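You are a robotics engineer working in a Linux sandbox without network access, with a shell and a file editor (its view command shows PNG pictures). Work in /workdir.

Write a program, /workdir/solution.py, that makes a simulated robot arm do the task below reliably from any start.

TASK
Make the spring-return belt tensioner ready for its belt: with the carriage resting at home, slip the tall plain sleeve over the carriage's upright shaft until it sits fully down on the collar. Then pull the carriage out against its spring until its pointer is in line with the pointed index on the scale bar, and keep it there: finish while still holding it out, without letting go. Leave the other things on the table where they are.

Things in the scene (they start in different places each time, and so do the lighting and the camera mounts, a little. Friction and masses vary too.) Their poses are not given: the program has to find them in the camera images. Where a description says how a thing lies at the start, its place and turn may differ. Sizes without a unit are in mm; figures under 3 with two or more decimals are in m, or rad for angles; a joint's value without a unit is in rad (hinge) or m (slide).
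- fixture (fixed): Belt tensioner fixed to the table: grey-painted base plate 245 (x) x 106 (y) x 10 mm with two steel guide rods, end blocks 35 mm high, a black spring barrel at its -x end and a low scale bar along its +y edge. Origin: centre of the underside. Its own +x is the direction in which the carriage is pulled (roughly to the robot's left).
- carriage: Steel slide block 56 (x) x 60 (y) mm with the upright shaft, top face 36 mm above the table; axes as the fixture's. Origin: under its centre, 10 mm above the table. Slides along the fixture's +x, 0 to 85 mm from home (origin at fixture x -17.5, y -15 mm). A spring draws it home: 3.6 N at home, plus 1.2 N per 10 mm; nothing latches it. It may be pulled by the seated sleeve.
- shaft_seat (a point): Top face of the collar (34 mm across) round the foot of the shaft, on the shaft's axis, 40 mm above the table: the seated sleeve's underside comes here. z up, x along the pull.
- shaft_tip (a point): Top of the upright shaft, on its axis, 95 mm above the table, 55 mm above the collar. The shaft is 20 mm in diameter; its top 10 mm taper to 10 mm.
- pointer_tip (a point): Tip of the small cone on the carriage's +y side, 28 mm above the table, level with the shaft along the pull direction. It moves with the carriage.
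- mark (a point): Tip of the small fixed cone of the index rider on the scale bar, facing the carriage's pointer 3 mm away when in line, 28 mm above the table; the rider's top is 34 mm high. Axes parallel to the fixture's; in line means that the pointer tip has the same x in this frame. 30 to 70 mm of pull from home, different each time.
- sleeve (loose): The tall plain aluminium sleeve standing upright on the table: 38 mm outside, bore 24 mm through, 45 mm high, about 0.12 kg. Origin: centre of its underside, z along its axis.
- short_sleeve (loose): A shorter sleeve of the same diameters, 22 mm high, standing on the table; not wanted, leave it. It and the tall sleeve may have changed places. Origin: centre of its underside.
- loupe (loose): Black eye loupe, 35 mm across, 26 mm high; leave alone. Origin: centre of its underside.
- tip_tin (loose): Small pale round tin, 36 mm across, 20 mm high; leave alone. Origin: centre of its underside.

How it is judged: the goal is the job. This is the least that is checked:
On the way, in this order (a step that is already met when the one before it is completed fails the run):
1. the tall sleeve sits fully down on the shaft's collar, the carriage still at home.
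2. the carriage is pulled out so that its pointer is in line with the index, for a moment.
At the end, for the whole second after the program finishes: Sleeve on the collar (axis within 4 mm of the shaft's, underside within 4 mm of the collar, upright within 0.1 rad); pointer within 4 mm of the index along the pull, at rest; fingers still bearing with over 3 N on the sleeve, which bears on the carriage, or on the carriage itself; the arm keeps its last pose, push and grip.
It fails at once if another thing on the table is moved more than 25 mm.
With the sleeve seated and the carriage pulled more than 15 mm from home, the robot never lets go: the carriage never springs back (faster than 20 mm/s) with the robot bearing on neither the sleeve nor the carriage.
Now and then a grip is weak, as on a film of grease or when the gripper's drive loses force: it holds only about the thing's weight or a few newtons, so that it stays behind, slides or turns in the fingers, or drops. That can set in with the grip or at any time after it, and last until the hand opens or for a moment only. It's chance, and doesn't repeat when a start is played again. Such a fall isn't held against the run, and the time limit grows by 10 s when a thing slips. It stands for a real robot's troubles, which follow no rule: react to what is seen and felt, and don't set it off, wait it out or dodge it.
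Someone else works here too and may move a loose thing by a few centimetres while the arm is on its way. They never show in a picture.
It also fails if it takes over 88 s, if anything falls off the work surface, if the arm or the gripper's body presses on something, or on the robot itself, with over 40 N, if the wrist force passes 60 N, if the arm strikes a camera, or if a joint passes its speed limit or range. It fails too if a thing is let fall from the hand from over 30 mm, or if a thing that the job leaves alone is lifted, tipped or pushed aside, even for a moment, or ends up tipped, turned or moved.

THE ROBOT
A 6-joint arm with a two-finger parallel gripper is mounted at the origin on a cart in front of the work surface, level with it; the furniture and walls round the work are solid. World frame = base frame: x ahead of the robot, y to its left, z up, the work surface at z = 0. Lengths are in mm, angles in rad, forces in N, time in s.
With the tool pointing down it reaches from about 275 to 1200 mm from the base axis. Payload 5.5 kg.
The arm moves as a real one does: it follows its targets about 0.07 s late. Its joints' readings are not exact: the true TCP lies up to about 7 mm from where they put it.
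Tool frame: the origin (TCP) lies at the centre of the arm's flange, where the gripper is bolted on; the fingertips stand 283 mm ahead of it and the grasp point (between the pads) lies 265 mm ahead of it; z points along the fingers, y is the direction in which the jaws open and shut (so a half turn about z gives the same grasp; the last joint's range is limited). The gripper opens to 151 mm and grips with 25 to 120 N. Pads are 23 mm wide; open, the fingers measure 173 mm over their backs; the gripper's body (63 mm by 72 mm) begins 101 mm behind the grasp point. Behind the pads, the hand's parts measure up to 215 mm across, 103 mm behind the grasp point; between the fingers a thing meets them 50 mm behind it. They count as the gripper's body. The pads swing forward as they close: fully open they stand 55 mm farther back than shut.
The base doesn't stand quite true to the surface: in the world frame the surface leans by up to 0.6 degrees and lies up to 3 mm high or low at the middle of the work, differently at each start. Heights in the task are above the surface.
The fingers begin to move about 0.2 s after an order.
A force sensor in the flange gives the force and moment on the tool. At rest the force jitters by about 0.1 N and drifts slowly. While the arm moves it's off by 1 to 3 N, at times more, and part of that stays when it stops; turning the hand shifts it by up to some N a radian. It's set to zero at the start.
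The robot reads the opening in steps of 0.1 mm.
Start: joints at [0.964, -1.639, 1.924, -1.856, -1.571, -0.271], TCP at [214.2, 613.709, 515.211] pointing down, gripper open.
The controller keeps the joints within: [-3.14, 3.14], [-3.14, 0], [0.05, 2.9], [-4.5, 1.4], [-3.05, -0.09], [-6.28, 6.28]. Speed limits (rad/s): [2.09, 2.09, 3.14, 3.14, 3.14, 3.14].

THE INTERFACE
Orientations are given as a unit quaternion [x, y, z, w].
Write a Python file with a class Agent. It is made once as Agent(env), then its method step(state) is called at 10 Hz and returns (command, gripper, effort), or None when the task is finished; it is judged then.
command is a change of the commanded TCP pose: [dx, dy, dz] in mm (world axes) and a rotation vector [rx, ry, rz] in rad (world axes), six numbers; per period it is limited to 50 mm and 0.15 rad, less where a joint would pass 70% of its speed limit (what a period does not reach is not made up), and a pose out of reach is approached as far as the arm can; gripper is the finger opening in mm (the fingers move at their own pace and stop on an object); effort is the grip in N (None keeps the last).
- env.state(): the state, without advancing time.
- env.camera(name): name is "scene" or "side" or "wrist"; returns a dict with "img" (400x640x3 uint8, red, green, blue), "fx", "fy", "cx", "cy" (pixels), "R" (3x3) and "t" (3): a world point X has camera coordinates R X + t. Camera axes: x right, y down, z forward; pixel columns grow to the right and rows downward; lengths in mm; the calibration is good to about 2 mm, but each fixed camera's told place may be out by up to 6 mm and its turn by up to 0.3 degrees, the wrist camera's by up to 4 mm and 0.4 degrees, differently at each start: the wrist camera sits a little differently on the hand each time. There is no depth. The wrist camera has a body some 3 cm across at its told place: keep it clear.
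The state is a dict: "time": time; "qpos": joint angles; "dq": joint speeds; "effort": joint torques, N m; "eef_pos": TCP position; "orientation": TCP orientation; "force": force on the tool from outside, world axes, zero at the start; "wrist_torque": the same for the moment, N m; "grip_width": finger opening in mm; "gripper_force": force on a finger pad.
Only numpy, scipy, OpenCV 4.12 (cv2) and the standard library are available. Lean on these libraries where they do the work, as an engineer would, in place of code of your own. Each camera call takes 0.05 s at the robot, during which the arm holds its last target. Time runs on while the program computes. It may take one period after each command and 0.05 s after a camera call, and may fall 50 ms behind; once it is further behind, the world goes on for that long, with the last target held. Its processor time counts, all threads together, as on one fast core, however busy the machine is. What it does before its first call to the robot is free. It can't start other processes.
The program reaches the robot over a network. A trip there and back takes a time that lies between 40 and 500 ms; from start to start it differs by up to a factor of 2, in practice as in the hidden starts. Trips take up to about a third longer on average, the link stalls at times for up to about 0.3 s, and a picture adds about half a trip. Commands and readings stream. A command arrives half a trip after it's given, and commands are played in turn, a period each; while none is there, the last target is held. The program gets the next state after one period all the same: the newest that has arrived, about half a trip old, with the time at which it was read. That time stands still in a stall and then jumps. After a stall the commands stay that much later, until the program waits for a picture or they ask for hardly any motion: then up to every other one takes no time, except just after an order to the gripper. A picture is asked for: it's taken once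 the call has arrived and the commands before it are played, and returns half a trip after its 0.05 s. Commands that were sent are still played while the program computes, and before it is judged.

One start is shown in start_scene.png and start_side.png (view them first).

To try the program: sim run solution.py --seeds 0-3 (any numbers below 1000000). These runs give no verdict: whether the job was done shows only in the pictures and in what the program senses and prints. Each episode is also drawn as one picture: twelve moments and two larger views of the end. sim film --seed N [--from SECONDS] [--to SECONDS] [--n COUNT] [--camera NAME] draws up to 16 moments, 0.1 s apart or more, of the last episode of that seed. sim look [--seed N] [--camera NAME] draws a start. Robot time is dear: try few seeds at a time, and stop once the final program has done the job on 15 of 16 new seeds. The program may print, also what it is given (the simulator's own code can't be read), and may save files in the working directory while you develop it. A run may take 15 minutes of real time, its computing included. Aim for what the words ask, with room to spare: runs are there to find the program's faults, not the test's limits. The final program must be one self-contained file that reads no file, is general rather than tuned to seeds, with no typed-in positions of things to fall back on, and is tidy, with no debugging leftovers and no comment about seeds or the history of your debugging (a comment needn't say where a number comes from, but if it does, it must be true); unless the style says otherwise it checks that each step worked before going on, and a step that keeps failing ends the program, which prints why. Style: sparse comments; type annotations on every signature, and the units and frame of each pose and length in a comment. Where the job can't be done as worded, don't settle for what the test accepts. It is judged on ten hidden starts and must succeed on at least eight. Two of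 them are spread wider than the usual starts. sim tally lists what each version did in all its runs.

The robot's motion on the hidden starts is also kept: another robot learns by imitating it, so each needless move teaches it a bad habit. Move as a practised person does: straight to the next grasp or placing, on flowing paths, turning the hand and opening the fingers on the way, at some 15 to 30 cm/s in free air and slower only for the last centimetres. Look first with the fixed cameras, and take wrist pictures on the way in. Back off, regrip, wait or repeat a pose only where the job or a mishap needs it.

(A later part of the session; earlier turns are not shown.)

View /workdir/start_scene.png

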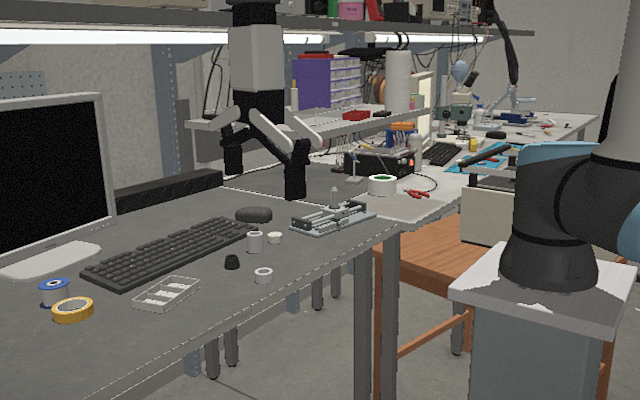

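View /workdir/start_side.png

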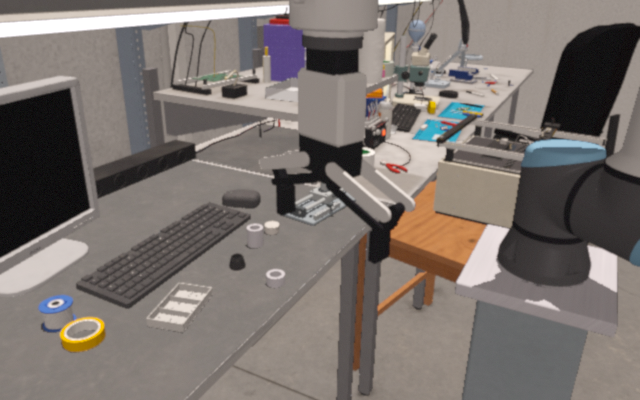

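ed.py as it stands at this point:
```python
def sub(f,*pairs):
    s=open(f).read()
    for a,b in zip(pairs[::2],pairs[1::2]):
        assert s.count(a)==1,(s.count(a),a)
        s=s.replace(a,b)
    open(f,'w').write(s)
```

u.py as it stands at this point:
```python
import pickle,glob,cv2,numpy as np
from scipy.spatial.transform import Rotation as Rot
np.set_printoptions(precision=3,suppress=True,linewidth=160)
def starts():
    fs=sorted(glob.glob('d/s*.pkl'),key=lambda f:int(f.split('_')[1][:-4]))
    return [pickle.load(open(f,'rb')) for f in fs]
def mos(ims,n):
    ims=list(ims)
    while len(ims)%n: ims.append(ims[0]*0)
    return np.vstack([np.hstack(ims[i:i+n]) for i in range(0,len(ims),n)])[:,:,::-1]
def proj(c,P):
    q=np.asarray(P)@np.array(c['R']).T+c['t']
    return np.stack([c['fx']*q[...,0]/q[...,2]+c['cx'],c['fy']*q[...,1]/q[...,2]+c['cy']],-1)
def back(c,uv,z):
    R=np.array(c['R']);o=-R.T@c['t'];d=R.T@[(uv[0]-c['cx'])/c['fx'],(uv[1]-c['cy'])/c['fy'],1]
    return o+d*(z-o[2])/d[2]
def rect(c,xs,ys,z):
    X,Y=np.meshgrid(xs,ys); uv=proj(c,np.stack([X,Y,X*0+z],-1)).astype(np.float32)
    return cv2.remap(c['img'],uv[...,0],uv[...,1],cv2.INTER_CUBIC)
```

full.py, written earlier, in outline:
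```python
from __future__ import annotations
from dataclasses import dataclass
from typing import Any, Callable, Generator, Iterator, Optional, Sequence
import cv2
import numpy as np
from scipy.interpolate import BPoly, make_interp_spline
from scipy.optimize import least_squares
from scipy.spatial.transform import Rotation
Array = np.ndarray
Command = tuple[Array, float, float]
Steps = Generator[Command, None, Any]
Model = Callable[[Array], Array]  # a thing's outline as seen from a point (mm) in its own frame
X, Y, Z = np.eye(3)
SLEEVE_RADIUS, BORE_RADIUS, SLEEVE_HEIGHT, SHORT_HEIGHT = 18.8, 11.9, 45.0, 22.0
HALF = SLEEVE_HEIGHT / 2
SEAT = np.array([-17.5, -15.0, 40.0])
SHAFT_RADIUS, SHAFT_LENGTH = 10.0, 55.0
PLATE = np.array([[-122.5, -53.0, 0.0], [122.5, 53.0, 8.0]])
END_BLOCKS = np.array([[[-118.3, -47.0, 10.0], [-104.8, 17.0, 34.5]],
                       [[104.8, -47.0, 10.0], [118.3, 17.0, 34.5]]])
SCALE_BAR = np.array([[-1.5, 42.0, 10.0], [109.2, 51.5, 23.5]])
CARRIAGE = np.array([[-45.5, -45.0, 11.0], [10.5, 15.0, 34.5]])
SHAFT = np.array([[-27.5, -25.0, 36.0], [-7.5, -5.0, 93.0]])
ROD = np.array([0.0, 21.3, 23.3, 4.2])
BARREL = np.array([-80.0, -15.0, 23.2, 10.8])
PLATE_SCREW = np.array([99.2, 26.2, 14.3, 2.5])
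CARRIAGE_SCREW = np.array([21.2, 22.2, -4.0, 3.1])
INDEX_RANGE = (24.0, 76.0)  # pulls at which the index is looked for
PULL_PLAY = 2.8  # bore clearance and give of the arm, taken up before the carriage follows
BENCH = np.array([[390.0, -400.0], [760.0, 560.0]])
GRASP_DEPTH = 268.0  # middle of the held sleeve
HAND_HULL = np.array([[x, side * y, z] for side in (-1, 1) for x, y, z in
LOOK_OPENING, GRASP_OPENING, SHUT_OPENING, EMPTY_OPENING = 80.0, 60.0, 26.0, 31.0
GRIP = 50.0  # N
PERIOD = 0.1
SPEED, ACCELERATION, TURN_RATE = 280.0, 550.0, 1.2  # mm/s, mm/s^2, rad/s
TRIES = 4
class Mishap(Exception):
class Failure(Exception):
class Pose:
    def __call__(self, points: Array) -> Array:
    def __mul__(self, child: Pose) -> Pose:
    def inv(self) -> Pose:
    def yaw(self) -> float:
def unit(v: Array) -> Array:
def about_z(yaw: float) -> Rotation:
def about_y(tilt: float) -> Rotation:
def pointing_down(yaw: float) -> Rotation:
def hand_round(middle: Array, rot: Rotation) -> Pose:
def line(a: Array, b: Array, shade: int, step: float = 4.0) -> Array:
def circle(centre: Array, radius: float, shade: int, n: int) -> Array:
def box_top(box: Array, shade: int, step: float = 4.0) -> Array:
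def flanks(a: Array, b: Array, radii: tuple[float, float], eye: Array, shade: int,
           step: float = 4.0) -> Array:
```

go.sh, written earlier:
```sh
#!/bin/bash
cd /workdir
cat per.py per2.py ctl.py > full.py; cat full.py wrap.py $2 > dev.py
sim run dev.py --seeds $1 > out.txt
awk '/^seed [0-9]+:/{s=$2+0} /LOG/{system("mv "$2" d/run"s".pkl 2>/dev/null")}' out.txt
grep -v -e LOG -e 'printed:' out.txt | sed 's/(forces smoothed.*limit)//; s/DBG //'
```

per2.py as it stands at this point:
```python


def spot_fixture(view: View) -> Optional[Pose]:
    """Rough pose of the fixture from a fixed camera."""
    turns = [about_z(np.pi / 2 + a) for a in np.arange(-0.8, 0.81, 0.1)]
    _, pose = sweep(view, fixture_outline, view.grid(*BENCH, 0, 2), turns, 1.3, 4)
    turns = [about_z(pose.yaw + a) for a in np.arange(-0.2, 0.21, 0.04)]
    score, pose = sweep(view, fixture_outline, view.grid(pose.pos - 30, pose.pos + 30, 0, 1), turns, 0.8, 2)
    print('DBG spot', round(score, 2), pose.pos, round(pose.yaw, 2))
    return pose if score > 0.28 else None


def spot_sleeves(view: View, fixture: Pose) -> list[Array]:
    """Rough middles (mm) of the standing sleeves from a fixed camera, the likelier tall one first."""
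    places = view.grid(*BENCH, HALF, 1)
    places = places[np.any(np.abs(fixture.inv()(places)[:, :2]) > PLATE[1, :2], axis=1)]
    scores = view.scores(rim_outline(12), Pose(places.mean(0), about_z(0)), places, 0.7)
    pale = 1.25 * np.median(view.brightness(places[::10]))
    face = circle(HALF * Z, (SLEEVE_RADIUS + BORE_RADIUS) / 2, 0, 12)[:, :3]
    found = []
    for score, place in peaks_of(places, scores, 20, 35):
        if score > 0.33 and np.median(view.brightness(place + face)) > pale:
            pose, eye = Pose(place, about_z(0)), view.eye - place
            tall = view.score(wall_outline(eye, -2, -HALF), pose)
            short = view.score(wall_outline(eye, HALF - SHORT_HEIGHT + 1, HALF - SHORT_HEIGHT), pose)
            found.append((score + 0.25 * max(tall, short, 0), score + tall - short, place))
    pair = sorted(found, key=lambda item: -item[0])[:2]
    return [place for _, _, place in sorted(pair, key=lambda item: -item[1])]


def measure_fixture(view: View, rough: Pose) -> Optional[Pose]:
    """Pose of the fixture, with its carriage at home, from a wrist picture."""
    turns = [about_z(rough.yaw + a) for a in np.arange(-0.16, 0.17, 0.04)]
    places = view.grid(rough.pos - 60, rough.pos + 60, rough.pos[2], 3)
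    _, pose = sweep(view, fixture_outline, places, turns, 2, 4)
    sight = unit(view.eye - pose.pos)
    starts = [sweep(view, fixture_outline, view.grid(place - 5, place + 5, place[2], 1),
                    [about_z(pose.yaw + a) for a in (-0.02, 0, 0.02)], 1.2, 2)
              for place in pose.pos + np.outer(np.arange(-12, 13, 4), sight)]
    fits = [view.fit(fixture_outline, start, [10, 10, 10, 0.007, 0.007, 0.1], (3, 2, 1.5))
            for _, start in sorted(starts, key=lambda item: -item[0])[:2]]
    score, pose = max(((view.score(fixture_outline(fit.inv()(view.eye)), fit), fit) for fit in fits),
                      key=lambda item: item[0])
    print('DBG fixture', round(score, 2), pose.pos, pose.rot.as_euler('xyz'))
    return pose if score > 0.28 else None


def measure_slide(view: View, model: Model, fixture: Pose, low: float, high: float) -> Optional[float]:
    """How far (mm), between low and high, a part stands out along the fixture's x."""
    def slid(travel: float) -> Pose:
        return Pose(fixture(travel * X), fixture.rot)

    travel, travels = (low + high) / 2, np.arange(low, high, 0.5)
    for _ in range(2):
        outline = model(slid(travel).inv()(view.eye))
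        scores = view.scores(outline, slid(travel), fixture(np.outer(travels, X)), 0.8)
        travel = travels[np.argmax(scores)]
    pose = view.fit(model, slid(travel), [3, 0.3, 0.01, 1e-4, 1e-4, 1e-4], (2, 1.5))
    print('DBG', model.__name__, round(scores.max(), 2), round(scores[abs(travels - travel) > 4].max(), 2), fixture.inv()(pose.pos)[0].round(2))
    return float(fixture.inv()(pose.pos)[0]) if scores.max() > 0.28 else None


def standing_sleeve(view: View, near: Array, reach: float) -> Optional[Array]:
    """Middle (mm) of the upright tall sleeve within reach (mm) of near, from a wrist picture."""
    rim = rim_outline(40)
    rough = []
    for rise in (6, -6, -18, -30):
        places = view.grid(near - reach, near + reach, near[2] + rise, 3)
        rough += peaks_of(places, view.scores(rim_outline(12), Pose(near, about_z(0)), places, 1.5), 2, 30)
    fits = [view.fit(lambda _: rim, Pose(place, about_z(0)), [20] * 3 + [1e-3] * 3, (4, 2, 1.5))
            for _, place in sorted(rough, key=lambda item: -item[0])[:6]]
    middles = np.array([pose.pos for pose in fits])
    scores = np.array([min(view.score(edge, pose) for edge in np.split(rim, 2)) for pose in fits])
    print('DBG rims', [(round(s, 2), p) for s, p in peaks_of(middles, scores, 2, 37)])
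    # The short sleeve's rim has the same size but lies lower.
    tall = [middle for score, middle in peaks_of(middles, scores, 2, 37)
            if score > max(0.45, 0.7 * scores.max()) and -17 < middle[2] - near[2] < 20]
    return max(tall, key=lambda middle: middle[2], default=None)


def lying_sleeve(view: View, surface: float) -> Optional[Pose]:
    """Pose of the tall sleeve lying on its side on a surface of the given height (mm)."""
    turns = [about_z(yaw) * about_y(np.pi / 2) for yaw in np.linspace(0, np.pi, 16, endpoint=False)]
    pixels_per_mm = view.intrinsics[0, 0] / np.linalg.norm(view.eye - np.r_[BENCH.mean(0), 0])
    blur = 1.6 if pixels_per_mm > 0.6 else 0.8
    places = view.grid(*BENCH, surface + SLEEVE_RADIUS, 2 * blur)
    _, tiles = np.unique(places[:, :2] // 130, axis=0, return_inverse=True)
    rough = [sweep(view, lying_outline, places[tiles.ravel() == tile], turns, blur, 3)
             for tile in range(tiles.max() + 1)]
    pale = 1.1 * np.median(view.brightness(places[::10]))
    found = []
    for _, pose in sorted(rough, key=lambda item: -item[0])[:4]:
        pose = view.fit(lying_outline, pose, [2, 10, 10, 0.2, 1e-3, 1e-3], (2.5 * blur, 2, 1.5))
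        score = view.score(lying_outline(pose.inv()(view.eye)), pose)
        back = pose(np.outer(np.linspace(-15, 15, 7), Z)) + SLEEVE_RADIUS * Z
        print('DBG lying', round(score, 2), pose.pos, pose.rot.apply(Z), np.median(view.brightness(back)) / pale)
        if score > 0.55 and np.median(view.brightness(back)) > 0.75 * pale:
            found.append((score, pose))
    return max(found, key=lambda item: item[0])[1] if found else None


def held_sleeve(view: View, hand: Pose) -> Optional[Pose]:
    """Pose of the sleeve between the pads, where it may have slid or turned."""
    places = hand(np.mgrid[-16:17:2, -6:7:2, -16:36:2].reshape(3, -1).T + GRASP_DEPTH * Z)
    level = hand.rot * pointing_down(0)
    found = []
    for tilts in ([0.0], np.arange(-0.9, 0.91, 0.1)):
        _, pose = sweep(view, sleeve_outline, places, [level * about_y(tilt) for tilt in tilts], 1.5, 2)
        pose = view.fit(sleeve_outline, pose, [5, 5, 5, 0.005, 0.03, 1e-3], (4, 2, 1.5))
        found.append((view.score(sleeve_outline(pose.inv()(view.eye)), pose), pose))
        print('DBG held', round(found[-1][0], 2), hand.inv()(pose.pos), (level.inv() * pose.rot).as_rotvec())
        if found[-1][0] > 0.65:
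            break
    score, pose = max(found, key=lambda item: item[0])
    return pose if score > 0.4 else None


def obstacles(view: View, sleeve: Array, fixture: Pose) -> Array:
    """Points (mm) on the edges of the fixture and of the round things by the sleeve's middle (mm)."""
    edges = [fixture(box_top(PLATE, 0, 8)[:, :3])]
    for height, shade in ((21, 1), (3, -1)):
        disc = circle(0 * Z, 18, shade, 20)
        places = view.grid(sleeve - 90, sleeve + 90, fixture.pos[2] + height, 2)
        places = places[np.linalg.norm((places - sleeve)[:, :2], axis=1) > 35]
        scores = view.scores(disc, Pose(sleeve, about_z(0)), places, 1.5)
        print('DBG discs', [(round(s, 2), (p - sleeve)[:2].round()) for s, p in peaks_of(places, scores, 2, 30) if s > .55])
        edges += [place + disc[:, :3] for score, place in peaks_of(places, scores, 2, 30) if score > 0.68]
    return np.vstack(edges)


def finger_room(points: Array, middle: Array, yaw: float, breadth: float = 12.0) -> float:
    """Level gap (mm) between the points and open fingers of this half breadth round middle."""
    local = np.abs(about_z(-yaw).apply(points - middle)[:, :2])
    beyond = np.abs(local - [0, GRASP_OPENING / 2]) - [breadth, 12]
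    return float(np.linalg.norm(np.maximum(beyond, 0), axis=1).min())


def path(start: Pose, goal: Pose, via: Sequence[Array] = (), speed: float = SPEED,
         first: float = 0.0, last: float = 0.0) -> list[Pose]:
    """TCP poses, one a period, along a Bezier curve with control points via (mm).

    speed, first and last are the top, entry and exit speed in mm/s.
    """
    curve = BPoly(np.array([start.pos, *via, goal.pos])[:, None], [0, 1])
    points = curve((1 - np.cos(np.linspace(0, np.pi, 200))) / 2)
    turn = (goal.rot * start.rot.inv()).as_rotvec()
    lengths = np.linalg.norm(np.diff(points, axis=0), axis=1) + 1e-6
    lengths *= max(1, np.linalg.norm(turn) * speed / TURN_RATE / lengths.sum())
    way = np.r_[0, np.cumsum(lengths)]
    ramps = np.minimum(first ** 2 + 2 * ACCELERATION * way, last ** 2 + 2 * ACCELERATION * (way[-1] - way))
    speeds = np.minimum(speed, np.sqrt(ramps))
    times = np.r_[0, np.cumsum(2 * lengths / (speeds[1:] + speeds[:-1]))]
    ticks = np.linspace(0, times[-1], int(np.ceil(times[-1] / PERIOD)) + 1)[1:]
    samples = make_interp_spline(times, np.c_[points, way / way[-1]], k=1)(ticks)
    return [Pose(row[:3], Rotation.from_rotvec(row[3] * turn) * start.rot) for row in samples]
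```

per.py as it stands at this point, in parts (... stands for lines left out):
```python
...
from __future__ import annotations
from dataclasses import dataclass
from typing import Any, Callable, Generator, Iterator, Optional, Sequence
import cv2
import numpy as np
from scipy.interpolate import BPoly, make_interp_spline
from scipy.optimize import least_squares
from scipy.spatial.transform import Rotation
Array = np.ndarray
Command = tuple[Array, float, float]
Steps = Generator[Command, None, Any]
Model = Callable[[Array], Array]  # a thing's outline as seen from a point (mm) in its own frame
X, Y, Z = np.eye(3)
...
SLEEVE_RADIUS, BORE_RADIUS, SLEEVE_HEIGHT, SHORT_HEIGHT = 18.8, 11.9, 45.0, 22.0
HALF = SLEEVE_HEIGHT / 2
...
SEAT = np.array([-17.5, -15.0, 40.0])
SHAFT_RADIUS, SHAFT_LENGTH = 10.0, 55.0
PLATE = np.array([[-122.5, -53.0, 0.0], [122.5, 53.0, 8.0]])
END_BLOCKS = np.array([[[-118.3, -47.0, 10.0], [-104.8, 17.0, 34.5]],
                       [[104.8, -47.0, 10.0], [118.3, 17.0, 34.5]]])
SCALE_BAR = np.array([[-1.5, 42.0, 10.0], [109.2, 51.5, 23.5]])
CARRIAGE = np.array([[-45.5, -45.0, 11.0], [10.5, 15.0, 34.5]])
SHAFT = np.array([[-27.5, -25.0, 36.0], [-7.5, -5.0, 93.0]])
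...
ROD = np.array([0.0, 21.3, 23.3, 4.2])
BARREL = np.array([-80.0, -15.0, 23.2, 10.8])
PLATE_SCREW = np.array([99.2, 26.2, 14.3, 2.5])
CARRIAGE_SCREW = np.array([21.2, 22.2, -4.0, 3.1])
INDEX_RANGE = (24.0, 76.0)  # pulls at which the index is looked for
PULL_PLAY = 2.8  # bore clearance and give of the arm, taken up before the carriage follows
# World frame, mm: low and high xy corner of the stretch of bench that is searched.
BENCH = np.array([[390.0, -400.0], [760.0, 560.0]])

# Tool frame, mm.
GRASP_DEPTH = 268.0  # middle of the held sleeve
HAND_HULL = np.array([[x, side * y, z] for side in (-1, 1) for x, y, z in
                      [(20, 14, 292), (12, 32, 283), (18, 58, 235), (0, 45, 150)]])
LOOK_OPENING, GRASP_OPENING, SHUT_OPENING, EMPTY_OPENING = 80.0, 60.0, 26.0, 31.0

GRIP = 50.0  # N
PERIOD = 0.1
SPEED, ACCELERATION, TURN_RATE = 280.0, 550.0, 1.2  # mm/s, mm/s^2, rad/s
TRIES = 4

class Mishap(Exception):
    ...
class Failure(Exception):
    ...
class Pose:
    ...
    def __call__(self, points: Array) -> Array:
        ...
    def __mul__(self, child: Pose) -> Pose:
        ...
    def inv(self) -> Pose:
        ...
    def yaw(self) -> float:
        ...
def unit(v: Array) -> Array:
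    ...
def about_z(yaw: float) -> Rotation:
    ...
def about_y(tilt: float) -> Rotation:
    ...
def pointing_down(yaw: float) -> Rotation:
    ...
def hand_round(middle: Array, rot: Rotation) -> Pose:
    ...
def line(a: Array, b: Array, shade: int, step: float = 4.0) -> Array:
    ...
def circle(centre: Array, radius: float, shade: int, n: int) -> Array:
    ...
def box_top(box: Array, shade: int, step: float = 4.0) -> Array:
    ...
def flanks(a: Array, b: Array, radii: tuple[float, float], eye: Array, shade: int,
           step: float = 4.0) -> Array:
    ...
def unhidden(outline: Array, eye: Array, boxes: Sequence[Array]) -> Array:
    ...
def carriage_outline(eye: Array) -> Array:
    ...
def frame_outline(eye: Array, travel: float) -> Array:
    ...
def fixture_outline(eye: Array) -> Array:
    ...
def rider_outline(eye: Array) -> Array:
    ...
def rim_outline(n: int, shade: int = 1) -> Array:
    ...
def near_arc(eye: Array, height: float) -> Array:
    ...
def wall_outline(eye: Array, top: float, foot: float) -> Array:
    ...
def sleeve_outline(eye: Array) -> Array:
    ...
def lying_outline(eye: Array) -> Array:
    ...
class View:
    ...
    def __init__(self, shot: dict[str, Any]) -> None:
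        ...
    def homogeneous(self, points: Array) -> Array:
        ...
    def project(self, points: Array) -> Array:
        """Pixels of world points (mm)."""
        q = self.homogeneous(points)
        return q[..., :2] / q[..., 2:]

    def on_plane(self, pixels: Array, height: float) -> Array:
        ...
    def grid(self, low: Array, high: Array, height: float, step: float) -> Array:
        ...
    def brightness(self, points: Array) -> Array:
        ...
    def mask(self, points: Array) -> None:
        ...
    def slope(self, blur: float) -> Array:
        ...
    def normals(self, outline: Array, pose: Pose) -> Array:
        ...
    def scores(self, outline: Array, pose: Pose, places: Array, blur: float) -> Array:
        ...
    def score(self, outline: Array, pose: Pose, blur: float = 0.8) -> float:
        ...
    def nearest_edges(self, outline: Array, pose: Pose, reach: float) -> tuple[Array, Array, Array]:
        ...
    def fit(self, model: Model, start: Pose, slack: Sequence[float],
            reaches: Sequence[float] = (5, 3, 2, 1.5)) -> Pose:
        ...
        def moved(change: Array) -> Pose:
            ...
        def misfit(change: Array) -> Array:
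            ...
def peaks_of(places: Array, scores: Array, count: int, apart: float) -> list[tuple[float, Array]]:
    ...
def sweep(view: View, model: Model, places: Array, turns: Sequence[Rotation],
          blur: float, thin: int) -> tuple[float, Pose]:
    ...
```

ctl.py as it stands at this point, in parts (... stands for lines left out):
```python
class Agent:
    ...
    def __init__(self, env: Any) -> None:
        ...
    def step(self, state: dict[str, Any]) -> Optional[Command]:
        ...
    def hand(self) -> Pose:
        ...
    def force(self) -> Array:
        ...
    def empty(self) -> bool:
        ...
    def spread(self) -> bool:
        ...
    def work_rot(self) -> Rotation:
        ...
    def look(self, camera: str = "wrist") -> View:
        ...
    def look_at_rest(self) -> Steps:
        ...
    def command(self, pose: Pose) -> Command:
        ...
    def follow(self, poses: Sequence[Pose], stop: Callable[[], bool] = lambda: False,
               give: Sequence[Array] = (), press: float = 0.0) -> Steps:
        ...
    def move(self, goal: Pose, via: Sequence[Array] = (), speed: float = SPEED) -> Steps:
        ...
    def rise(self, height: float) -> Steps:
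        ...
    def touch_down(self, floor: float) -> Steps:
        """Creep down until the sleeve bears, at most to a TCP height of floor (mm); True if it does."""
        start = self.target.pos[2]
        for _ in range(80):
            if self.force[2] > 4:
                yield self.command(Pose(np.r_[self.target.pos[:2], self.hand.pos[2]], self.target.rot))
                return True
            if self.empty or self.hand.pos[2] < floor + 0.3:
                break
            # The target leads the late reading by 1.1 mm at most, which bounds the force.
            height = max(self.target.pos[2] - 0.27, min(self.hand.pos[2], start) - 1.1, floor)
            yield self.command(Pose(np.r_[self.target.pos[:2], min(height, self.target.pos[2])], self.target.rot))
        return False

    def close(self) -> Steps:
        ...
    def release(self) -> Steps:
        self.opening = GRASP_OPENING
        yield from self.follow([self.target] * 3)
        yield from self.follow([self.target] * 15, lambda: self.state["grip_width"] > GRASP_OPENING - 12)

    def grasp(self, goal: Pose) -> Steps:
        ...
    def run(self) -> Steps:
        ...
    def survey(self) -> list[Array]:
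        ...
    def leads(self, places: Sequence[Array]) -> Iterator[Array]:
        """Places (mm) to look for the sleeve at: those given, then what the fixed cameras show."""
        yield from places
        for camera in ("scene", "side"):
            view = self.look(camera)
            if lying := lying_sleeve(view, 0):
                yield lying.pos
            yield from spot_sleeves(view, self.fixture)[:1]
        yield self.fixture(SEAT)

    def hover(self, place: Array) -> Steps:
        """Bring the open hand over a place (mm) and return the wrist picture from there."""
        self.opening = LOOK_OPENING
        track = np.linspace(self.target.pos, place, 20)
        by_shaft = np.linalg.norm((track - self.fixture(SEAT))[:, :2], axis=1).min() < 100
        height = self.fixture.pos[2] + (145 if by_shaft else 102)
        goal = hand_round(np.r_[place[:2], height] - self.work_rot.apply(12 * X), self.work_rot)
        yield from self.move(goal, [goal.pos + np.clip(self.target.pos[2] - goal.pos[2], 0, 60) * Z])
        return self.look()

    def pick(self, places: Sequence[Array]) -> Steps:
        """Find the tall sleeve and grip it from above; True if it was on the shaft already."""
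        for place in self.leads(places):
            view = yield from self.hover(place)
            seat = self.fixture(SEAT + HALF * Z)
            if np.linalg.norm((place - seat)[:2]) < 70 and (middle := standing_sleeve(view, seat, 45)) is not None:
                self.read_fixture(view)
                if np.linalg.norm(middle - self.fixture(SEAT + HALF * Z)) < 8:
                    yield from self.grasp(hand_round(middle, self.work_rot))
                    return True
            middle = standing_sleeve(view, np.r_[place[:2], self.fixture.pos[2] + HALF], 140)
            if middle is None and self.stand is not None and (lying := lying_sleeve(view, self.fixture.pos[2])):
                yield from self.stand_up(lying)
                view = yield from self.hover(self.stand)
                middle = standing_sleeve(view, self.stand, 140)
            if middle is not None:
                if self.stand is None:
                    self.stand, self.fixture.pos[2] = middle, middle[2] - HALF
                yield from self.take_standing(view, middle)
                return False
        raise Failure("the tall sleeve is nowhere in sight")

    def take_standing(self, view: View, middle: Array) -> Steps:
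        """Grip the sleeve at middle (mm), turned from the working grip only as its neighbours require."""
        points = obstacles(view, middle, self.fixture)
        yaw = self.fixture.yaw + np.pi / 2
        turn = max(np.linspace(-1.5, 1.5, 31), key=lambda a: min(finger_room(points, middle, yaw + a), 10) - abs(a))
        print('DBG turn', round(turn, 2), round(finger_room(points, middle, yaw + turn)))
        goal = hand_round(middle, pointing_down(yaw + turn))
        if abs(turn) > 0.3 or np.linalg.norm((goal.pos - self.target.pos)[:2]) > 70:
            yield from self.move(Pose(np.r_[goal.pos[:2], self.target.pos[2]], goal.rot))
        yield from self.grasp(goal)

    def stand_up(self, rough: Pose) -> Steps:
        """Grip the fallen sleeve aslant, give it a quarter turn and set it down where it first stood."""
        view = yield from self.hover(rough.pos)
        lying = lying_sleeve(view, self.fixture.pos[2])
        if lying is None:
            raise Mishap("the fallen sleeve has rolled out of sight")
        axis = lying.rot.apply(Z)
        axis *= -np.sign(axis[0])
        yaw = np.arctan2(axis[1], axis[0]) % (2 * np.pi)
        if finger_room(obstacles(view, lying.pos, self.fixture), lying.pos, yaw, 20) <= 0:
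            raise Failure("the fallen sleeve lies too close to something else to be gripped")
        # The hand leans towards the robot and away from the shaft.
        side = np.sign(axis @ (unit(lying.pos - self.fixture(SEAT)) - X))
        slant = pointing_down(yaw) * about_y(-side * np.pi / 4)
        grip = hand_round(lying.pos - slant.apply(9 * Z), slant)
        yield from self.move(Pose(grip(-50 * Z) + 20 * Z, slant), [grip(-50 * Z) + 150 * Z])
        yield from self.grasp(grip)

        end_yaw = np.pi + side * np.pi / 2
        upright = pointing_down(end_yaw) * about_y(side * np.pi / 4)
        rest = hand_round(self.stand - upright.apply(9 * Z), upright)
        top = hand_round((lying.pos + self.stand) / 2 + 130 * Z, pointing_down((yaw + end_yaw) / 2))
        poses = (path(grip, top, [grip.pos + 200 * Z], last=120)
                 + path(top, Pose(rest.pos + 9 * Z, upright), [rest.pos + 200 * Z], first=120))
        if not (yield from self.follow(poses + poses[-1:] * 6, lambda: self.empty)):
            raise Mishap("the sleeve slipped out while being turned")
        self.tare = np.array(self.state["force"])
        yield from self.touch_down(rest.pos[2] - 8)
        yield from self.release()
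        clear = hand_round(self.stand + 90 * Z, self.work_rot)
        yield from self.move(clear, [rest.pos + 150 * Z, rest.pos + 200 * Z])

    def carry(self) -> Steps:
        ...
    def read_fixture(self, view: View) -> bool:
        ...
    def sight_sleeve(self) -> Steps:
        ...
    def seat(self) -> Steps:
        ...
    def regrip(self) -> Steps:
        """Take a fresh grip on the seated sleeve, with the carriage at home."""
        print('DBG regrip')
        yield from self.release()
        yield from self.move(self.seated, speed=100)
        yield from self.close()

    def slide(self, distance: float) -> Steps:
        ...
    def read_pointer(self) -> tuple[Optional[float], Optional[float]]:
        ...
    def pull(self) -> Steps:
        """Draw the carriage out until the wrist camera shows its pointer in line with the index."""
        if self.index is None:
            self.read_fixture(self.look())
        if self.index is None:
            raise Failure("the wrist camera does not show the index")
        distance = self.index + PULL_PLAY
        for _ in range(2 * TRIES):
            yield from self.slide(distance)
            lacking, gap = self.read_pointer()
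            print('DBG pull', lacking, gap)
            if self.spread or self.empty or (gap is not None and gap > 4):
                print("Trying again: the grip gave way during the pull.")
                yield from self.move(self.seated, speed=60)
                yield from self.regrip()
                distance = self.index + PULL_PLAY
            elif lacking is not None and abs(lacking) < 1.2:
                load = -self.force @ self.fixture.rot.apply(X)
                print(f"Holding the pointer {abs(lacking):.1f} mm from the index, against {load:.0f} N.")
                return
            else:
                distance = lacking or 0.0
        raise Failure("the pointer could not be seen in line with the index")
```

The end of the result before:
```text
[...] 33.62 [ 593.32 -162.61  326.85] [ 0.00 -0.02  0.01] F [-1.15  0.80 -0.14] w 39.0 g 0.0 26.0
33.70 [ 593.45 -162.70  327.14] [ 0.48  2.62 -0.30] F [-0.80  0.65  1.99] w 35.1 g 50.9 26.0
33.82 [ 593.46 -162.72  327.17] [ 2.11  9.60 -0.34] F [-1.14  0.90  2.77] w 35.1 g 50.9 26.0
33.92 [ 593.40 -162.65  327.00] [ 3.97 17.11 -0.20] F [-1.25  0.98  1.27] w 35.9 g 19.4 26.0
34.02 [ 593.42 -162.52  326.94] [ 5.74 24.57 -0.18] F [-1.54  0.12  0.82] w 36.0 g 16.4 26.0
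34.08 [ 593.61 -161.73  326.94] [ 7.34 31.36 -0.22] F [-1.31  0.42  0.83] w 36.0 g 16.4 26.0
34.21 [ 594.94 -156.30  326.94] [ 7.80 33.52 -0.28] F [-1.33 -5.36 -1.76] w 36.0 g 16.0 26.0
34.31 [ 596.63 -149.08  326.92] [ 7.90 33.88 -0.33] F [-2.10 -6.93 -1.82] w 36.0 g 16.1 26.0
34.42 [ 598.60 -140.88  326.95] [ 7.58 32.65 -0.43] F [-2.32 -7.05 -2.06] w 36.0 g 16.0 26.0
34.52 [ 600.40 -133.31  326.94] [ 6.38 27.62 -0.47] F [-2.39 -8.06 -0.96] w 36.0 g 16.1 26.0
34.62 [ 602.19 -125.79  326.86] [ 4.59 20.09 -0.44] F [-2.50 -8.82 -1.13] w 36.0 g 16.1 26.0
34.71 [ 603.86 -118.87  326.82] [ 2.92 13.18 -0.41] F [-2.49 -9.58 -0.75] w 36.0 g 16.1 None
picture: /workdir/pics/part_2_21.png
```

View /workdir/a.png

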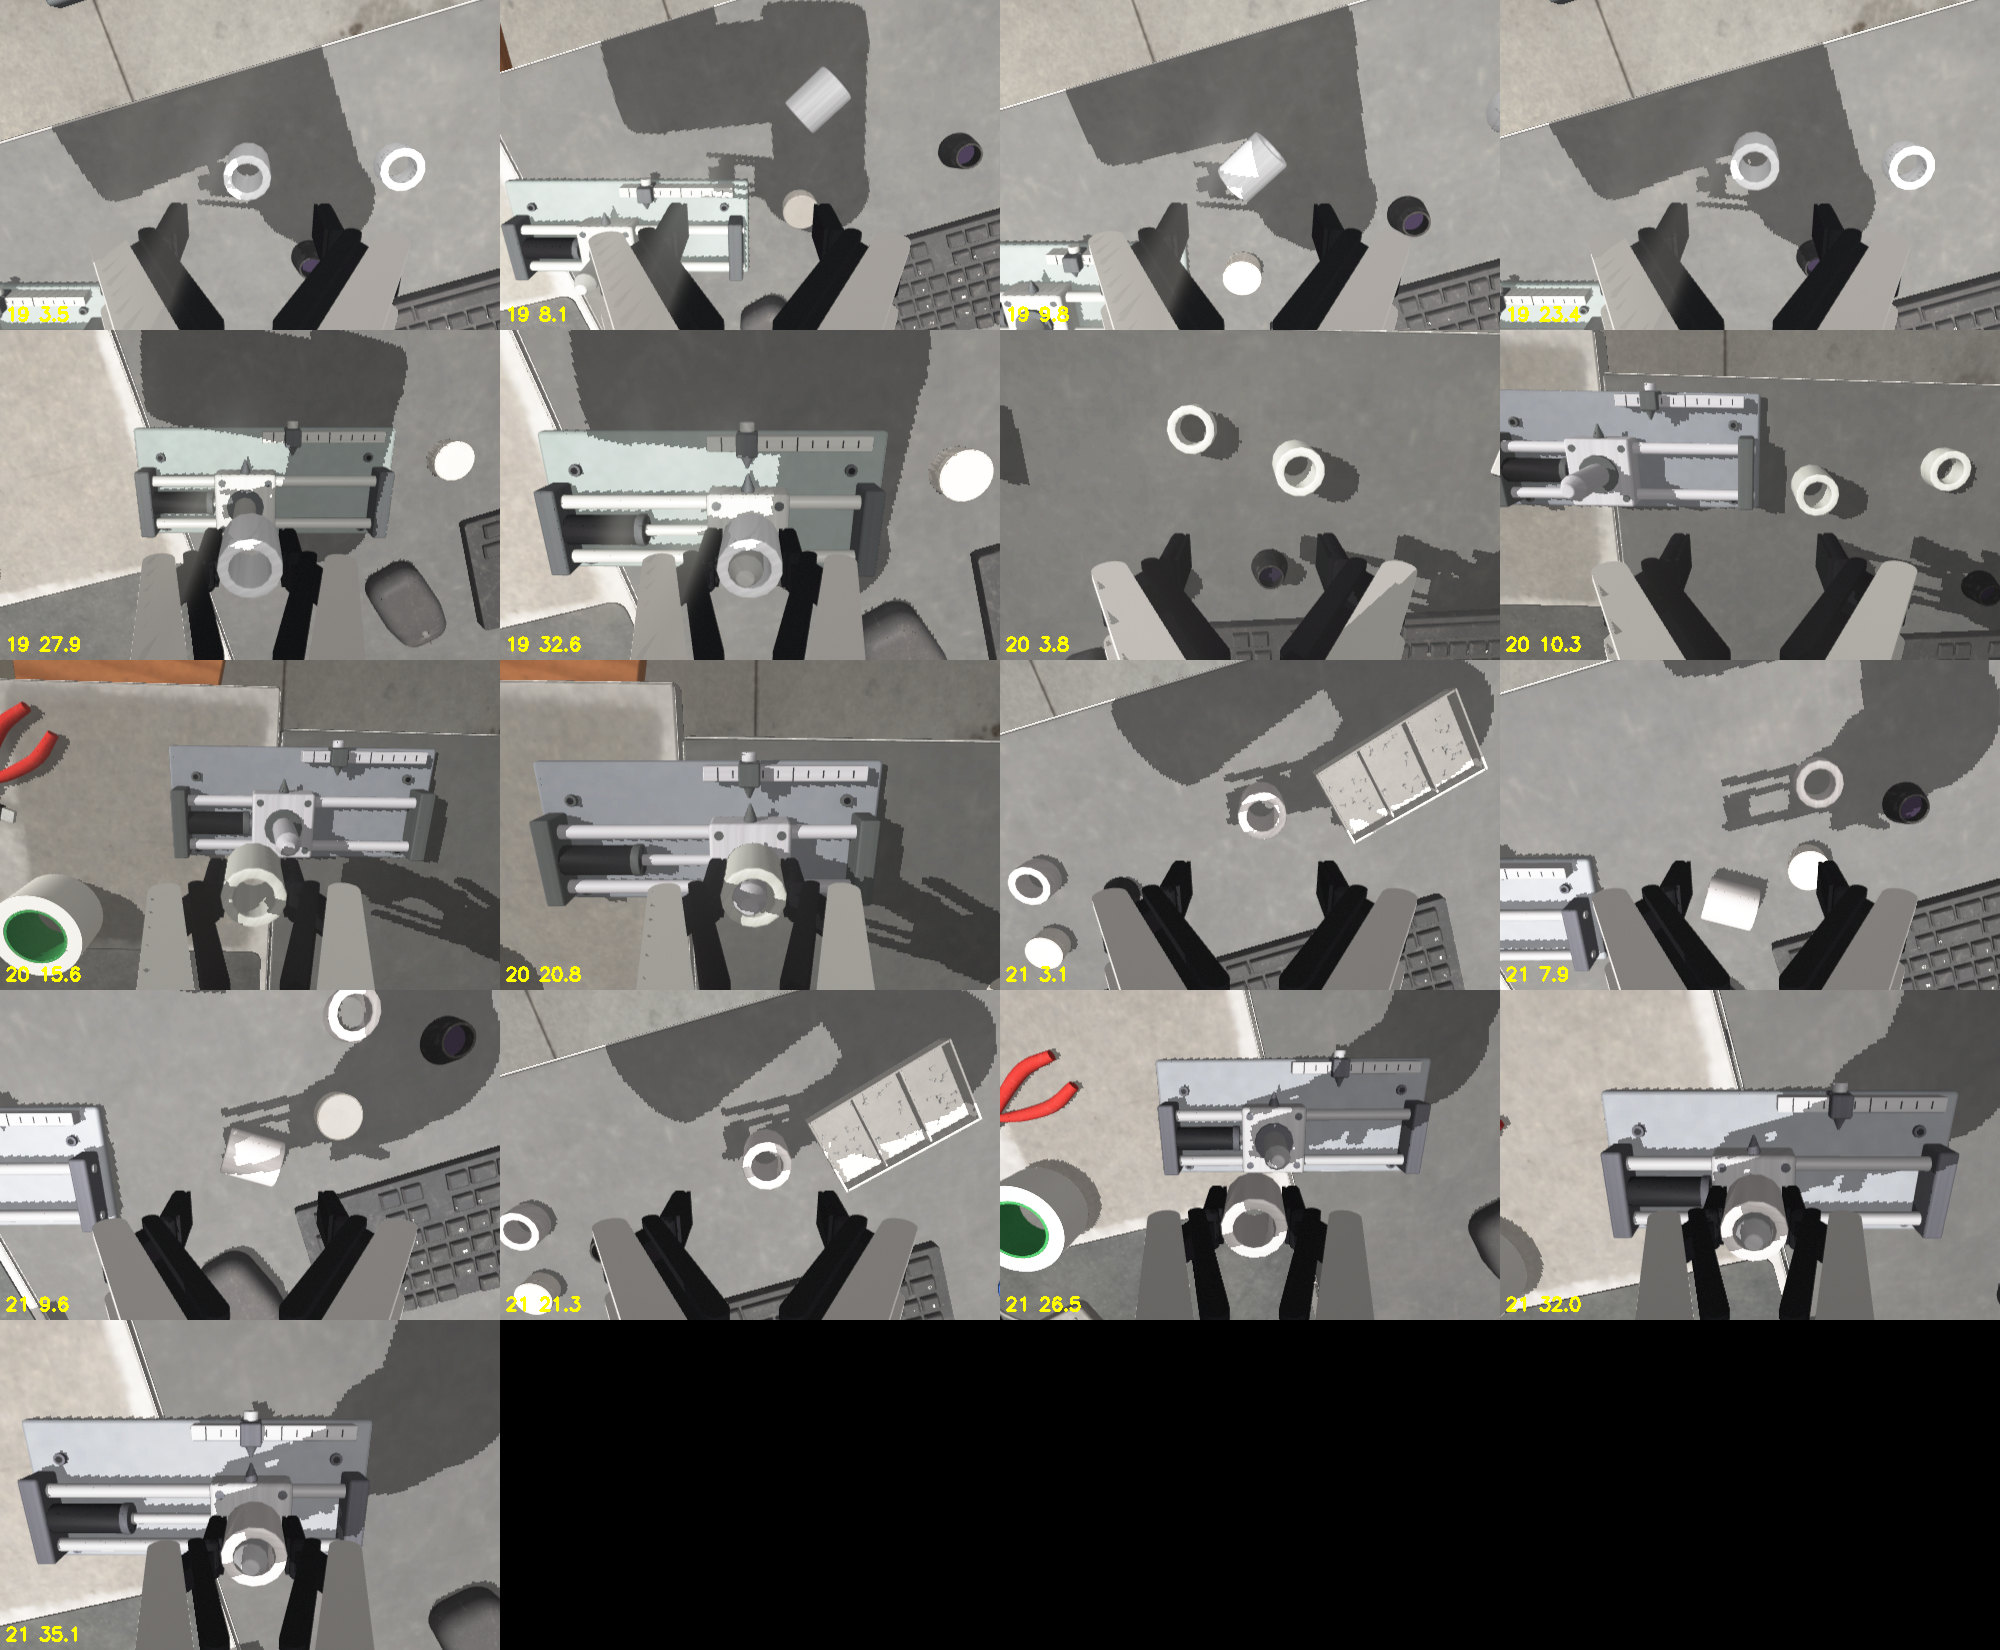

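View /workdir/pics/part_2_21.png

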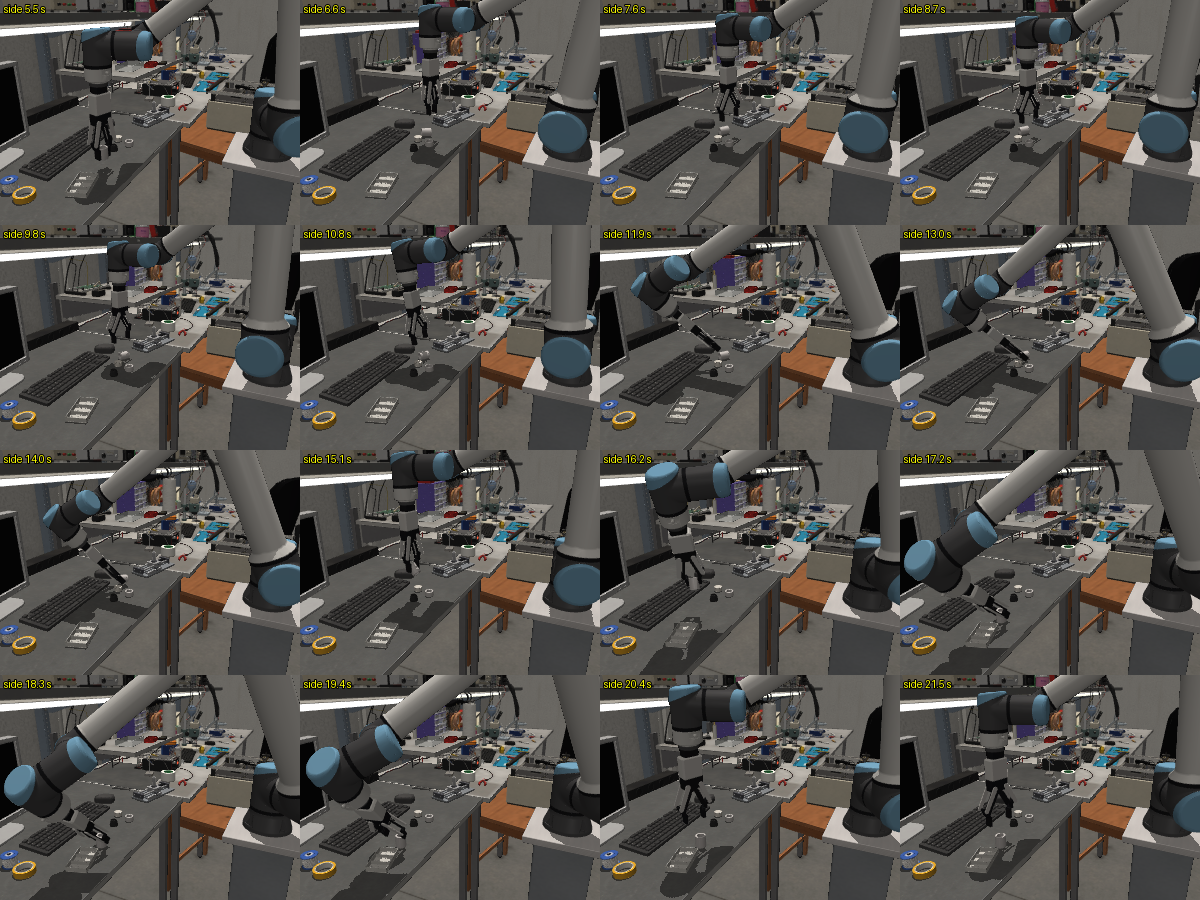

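```bash
cd /workdir; python3 - <<'E'
from ed import sub
s=open('per2.py').read()
a=s.index('def obstacles');b=s.index('def finger_room')
s=s[:a]+'''def obstacles(view: View, sleeve: Pose, fixture: Pose) -> Array:
    """Points (mm) on the fixture and on the things round the sleeve, from a wrist picture."""
    surface = fixture.pos[2]
    bench = view.brightness(view.grid(sleeve.pos - 110, sleeve.pos + 110, surface, 4))
    pale = (view.grey > 1.45 * np.percentile(bench, 88)).astype(np.uint8)
    shell = np.vstack([circle(end * (HALF + 4) * Z, SLEEVE_RADIUS + 4, 0, 24)[:, :3] for end in (-1, 1)])
    for own in (sleeve(shell), ):
        cv2.fillConvexPoly(pale, cv2.convexHull(view.project(own).astype(np.int32)), 0)
    pale[HAND_LINKS_ROW:] = 0
    points = [fixture(box_top(PLATE, 0, 8)[:, :3]), view.on_plane(np.argwhere(pale)[:, ::-1], surface + 18)]
    # Round things are found by their outline too, which holds in shadow. A black one shows its lens.
    lid, foot, lens = circle(21 * Z, 18, 1, 20), circle(3 * Z, 17.5, -1, 20), circle(25 * Z, 11, 0, 20)
    places = view.grid(sleeve.pos - 90, sleeve.pos + 90, surface, 2)
    places = places[np.linalg.norm((places - sleeve.pos)[:, :2], axis=1) > 37]
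    for disc in (lid, foot):
        scores = view.scores(disc, Pose(places.mean(0), about_z(0)), places, 1.5)
        for score, place in peaks_of(places, scores, 2, 30):
            darkest = np.percentile(view.brightness(place + circle(12 * Z, 13, 0, 24)[:, :3]), 25)
            if score > .6: print('DBG disc', disc is lid, round(score, 2), (place - sleeve.pos)[:2].round(), round(darkest / np.percentile(bench, 88), 2), round(darkest))
            if score > 0.68 and (disc is lid or darkest < 0.36 * np.percentile(bench, 88)):
                points.append(place + disc[:, :3])
    return np.vstack(points)


'''+s[b:]
open('per2.py','w').write(s)
sub('per.py','LOOK_OPENING, GRASP','HAND_LINKS_ROW = 218  # wrist picture row below which the pale finger links show\nLOOK_OPENING, GRASP','80.0, 60.0,','80.0, 56.0,',
'return q[..., :2] / q[..., 2:]','return q[..., :2] / np.maximum(q[..., 2:], 1)')
sub('ctl.py','obstacles(view, middle,','obstacles(view, Pose(middle, about_z(0)),','obstacles(view, lying.pos,','obstacles(view, lying,','yaw + a), 10)','yaw + a), 8)')
E
cat per.py per2.py ctl.py > full.py
cat > t9.py <<'E'
from u import *
import full,sys,time
from full import *
cv2.setNumThreads(1)
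full.print=lambda *a: print('    ',*a) if 'disc' in a[0] else 0
for f in sorted(glob.glob('d/run*'),key=lambda f:int(f[5:-4])):
    P,L=pickle.load(open(f,'rb'));v=View(P[1]);fx=spot_fixture(View(P[0]))
    m=standing_sleeve(v,np.r_[P[1]['st']['eef_pos'][:2],22.5],140);fx.pos[2]=m[2]-HALF;t=time.time()
    o=obstacles(v,Pose(m,about_z(0)),fx);print(f,len(o),round(np.linalg.norm((o-m)[:,:2],axis=1).min()),round(finger_room(o,m,fx.yaw+np.pi/2)),round(time.time()-t,2))
E
OMP_NUM_THREADS=1 python3 t9.py
```

```text
     DBG disc True 0.9 [-55. -48.] 1.33 189
     DBG disc False 0.83 [ 73. -42.] 0.27 38
d/run0.pkl 3071 55 16 0.01
     DBG disc True 0.91 [81. 49.] 1.68 251
d/run1.pkl 4919 77 40 0.01
d/run2.pkl 10446 109 68 0.01
     DBG disc True 0.61 [70. 30.] 0.99 135
     DBG disc False 0.69 [ 64. -79.] 0.23 31
d/run3.pkl 10307 84 47 0.01
     DBG disc True 0.92 [ 81. -32.] 1.49 234
     DBG disc True 0.61 [ 77. -74.] 0.97 152
d/run4.pkl 5389 69 56 0.01
d/run5.pkl 12206 90 72 0.01
     DBG disc True 0.91 [-49. -84.] 0.95 138
d/run6.pkl 6621 79 38 0.01
     DBG disc True 0.89 [-56.  82.] 0.83 138
     DBG disc False 0.76 [48. 54.] 0.14 23
d/run7.pkl 5054 55 17 0.01
     DBG disc True 0.93 [ 17. -82.] 1.42 240
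     DBG disc False 0.91 [17. 83.] 0.22 37
d/run8.pkl 188 66 25 0.01
     DBG disc True 0.9 [-70. -42.] 0.93 139
d/run9.pkl 6119 63 45 0.01
d/run10.pkl 2676 104 89 0.01
     DBG disc False 0.87 [88.  6.] 0.24 36
d/run11.pkl 6592 71 50 0.01
     DBG disc False 0.78 [ 28. -73.] 0.18 25
d/run12.pkl 9007 60 22 0.01
d/run13.pkl 4272 94 53 0.01
d/run14.pkl 259 41 24 0.01
     DBG disc True 0.68 [-52.  40.] 1.04 134
d/run15.pkl 15392 85 58 0.01
d/run16.pkl 8954 108 72 0.01
d/run17.pkl 4018 83 65 0.01
d/run18.pkl 946 97 77 0.01
d/run19.pkl 88 184 147 0.01
     DBG disc True 0.91 [-26. -87.] 1.26 169
     DBG disc False 0.74 [18. 43.] 0.57 76
d/run20.pkl 6489 72 30 0.01
     DBG disc True 0.61 [-10.  70.] 1.08 179
d/run21.pkl 1320 77 36 0.01
```

```bash
cd /workdir; python3 - <<'E'
from ed import sub
s=open('per2.py').read()
a=s.index('def obstacles');b=s.index('def finger_room')
s=s[:a]+'''def obstacles(view: View, sleeve: Pose, fixture: Pose) -> Array:
    """Points (mm) on the fixture and on the things round the sleeve, from a wrist picture."""
    surface = fixture.pos[2]
    bench_grey = np.percentile(view.brightness(view.grid(sleeve.pos - 110, sleeve.pos + 110, surface, 4)), 88)
    pale = (view.grey > max(190, 1.4 * bench_grey)).astype(np.uint8)
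    shell = np.vstack([circle(end * (HALF + 4) * Z, SLEEVE_RADIUS + 4, 0, 24)[:, :3] for end in (-1, 1)])
    cv2.fillConvexPoly(pale, cv2.convexHull(view.project(sleeve(shell)).astype(np.int32)), 0)
    points = [fixture(box_top(PLATE, 0, 8)[:, :3]),
              view.on_plane(np.argwhere(pale[:HAND_LINKS_ROW])[::3, ::-1], surface + 18)]

    # Round things are also found by their outline, which holds in shadow.
    places = view.grid(sleeve.pos - 90, sleeve.pos + 90, surface, 2)
    places = places[np.linalg.norm((places - sleeve.pos)[:, :2], axis=1) > 37]
    body = circle(12 * Z, 13, 0, 24)[:, :3]
    for disc, greyest in ((circle(21 * Z, 18, 1, 20), np.inf), (circle(3 * Z, 17.5, -1, 20), 0.36 * bench_grey)):
        scores = view.scores(disc, Pose(places.mean(0), about_z(0)), places, 1.5)
        points += [place + disc[:, :3] for score, place in peaks_of(places, scores, 2, 30)
                   if score > 0.7 and np.percentile(view.brightness(place + body), 25) < greyest]
    return np.vstack(points)


'''+s[b:]
open('per2.py','w').write(s)
sub('per2.py','''def spot_fixture''','''def off_fixture(places: Array, fixture: Pose) -> Array:
    """The places (mm) that are not over the fixture's plate."""
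    return places[np.any(np.abs(fixture.inv()(places)[:, :2]) > PLATE[1, :2], axis=1)]


def spot_fixture''','''    places = view.grid(*BENCH, HALF, 1)
    places = places[np.any(np.abs(fixture.inv()(places)[:, :2]) > PLATE[1, :2], axis=1)]
''','''    places = off_fixture(view.grid(*BENCH, HALF, 1), fixture)
''','''surface: float) -> Optional[Pose]:
    """Pose of the tall sleeve lying on its side on a surface of the given height (mm)."""''','''fixture: Pose, blur: float) -> Optional[Pose]:
    """Pose of the tall sleeve lying on its side on the bench; blur (pixels) suits the camera's range."""''',
'''    pixels_per_mm = view.intrinsics[0, 0] / np.linalg.norm(view.eye - np.r_[BENCH.mean(0), 0])
    blur = 1.6 if pixels_per_mm > 0.6 else 0.8
    places = view.grid(*BENCH, surface + SLEEVE_RADIUS, 2 * blur)
''','''    places = off_fixture(view.grid(*BENCH, fixture.pos[2] + SLEEVE_RADIUS, 2 * blur), fixture)
''','pale = 1.1 * np','pale = 0.85 * np','score > 0.55 and np.median(view.brightness(back)) > 0.75 * pale','score > 0.62 and np.median(view.brightness(back)) > pale')
sub('ctl.py','lying_sleeve(view, 0)','lying_sleeve(view, self.fixture, 0.8)','(lying := lying_sleeve(view, self.fixture.pos[2]))','(lying := lying_sleeve(view, self.fixture, 1.6))','lying = lying_sleeve(view, self.fixture.pos[2])','lying = lying_sleeve(view, self.fixture, 1.6)',
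'self.force[2] > 4:','self.force[2] > 5.5:',
'''        yield from self.move(goal, [goal.pos + np.clip(self.target.pos[2] - goal.pos[2], 0, 60) * Z])
''','''        drop = self.target.pos[2] - goal.pos[2]
        via = [goal.pos + min(drop, 60) * Z] if drop > 0 else [self.target.pos - drop * Z] * 2
        yield from self.move(goal, via)
''','''        yield from self.move(self.seated, speed=100)
''','''        yield from self.move(self.seated, speed=100)
        self.tare = np.array(self.state["force"])
''','''            if self.spread or self.empty or (gap is not None and gap > 4):
''','''            loose = self.spread or self.empty or self.state["gripper_force"] < GRIP / 5
            if loose or (gap is not None and gap > 4):
''','PULL_PLAY\n        for','PULL_PLAY\n        for','GRASP_OPENING - 12','GRASP_OPENING - 10')
E
cat > inj2.py <<'E'

_g=_A.grasp; _B=Agent
def _grasp(s,goal):
    if not hasattr(s,'mode'):
        s.mode=MODE; print('INJECT',s.mode)
        if s.mode==0: goal=Pose(goal.pos+18*Z,goal.rot)
        if s.mode==1: goal=hand_round(goal(GRASP_DEPTH*Z)+4*Z,goal.rot*about_y(.3))
    yield from _g(s,goal)
_A.grasp=_grasp
class Agent(_B):
    k=0
    def step(s,st):
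        r=_B.step(s,st); m=getattr(s.a,'mode',-1)
        if r is None: return r
        if m==2 and s.a.index and s.a.target.pos[2]<375 and s.k<2: s.k+=1; r=(r[0],44,r[2])
        if m==3 and hasattr(s.a,'seated') and s.k<2:
            if np.linalg.norm(s.a.target.pos-s.a.seated.pos)>20: s.k=1
            if r[1]>50: s.k=2
            elif s.k==1: r=(r[0],46,r[2])
        return r
E
for m in 0 1 2 3; do sed "s/MODE/$m/" inj2.py > inj3.py; ./go.sh $((22+m)) inj3.py | grep -v -e drawn -e places -e spot -e outline; done
```

```text
seed 22: ran (16.13 s, 0.65 s of it while the program computed)
  peaks : {'wrist_N': 12.15, 'joint_speed': 0.47}
    look scene 0.3167 150.82399999999998 0.0 [-0.099 -0.124 -0.232]
    look wrist 3.5833 79.968 0.0 [2.065 0.128 0.993]
    rims [(0.93, array([529.15 , 353.177, -11.518])), (0.9, array([592.935, 237.539,   8.837]))]
    turn -0.1 8
    INJECT 0
    look wrist 8.225 36.448 50.8 [ 0.086  0.255 -1.858]
    held 0.97 [  0.811   0.876 283.601] [ 0.    -0.005  0.   ]
    fixture 0.84 [ 569.905 -139.789   -9.457] [ 0.002 -0.001  1.679]
    felt True [0.    0.    0.092] [-0.588  0.348  7.273]
    regrip
    look wrist 14.6417 36.992 51.0 [ 4.493 -9.422 -1.187]
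    held 1.04 [  1.106   0.504 266.918] [ 0.001 -0.008  0.   ]
    pull -0.14668475323901475 1.3837709839711323
    Holding the pointer 0.1 mm from the index, against 10 N.
1 run
seed 23: stopped at 8.90 s: the force at the wrist passed 60 N (8.9 s, 0.57 s of it while the program computed)
  peaks : {'wrist_N': 61.01, 'joint_speed': 0.41}; upsets: ['sleeve was moved 27 mm at 2.2 s']
    look scene 0.2667 150.82399999999998 0.0 [ 0.299  0.002 -0.011]
    look wrist 3.4333 79.968 0.0 [-6.193  3.869  0.261]
    rims [(0.88, array([606.498, 287.606,  20.771])), (0.27, array([579.237, 195.271, -12.518]))]
    turn 0.0 19
    INJECT 1
    look wrist 7.8333 36.312 50.8 [ 0.546  0.15  -0.957]
    held 0.92 [  8.728   0.788 264.315] [ 0.001  0.023 -0.   ]
    fixture 0.83 [533.991  26.126  -1.009] [ 0.    -0.002  1.35 ]
1 run
seed 24: stopped at 10.00 s: the force at the wrist passed 60 N (10.0 s, 0.57 s of it while the program computed)
  peaks : {'wrist_N': 61.7, 'joint_speed': 0.44}; upsets: ['sleeve was moved 35 mm at 2.2 s']
    look scene 0.2333 150.82399999999998 0.0 [-0.203  0.544  0.08 ]
    look wrist 3.375 79.968 0.0 [ 0.936 -1.609 -0.149]
    rims [(0.92, array([545.744, 244.439,  -5.56 ])), (0.91, array([585.859, 307.616,  16.007]))]
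    turn 0.0 17
    INJECT 2
    look wrist 8.575 35.088 50.6 [ 0.51   0.299 -0.686]
    held 1.09 [ -1.59   -2.9   267.364] [-0.     0.006  0.   ]
    fixture 0.82 [ 498.684 -229.82    -9.957] [-0.002 -0.005  1.588]
1 run
seed 25: ran (18.96 s, 0.68 s of it while the program computed)
  peaks : {'wrist_N': 13.02, 'joint_speed': 0.51}
    look scene 0.375 150.82399999999998 0.0 [ 0.072 -0.156  0.003]
    look wrist 3.3333 79.968 0.0 [ 0.089 -0.083  0.807]
    rims [(0.93, array([520.162, 340.159,  14.55 ])), (0.25, array([575.594, 291.95 ,   2.829]))]
    turn 0.0 60
    INJECT 3
    look wrist 8.9833 35.496 50.6 [ 0.158  0.305 -1.326]
    held 1.21 [  0.32   -2.506 267.71 ] [ 0.002 -0.012  0.   ]
    fixture 0.74 [ 487.608 -274.455   -5.257] [0.003 0.001 1.506]
    felt True [ 0.     0.    -0.074] [-0.716  0.642  8.832]
    look wrist 13.9917 45.968 3.2 [-2.502 -6.263  0.299]
    held 1.13 [ -0.538  -7.141 264.766] [ 0.   -0.01  0.  ]
    pull 4.986353371636511 2.734409528402935
    Trying again: the grip gave way during the pull.
    regrip
    look wrist 17.3583 35.088 50.7 [-0.11  -8.036 -0.672]
    held 1.14 [ -0.802  -2.355 267.939] [ 0.    -0.004 -0.   ]
    pull -0.01491786706634457 -0.49466455692332545
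    Holding the pointer 0.0 mm from the index, against 8 N.
1 run
```

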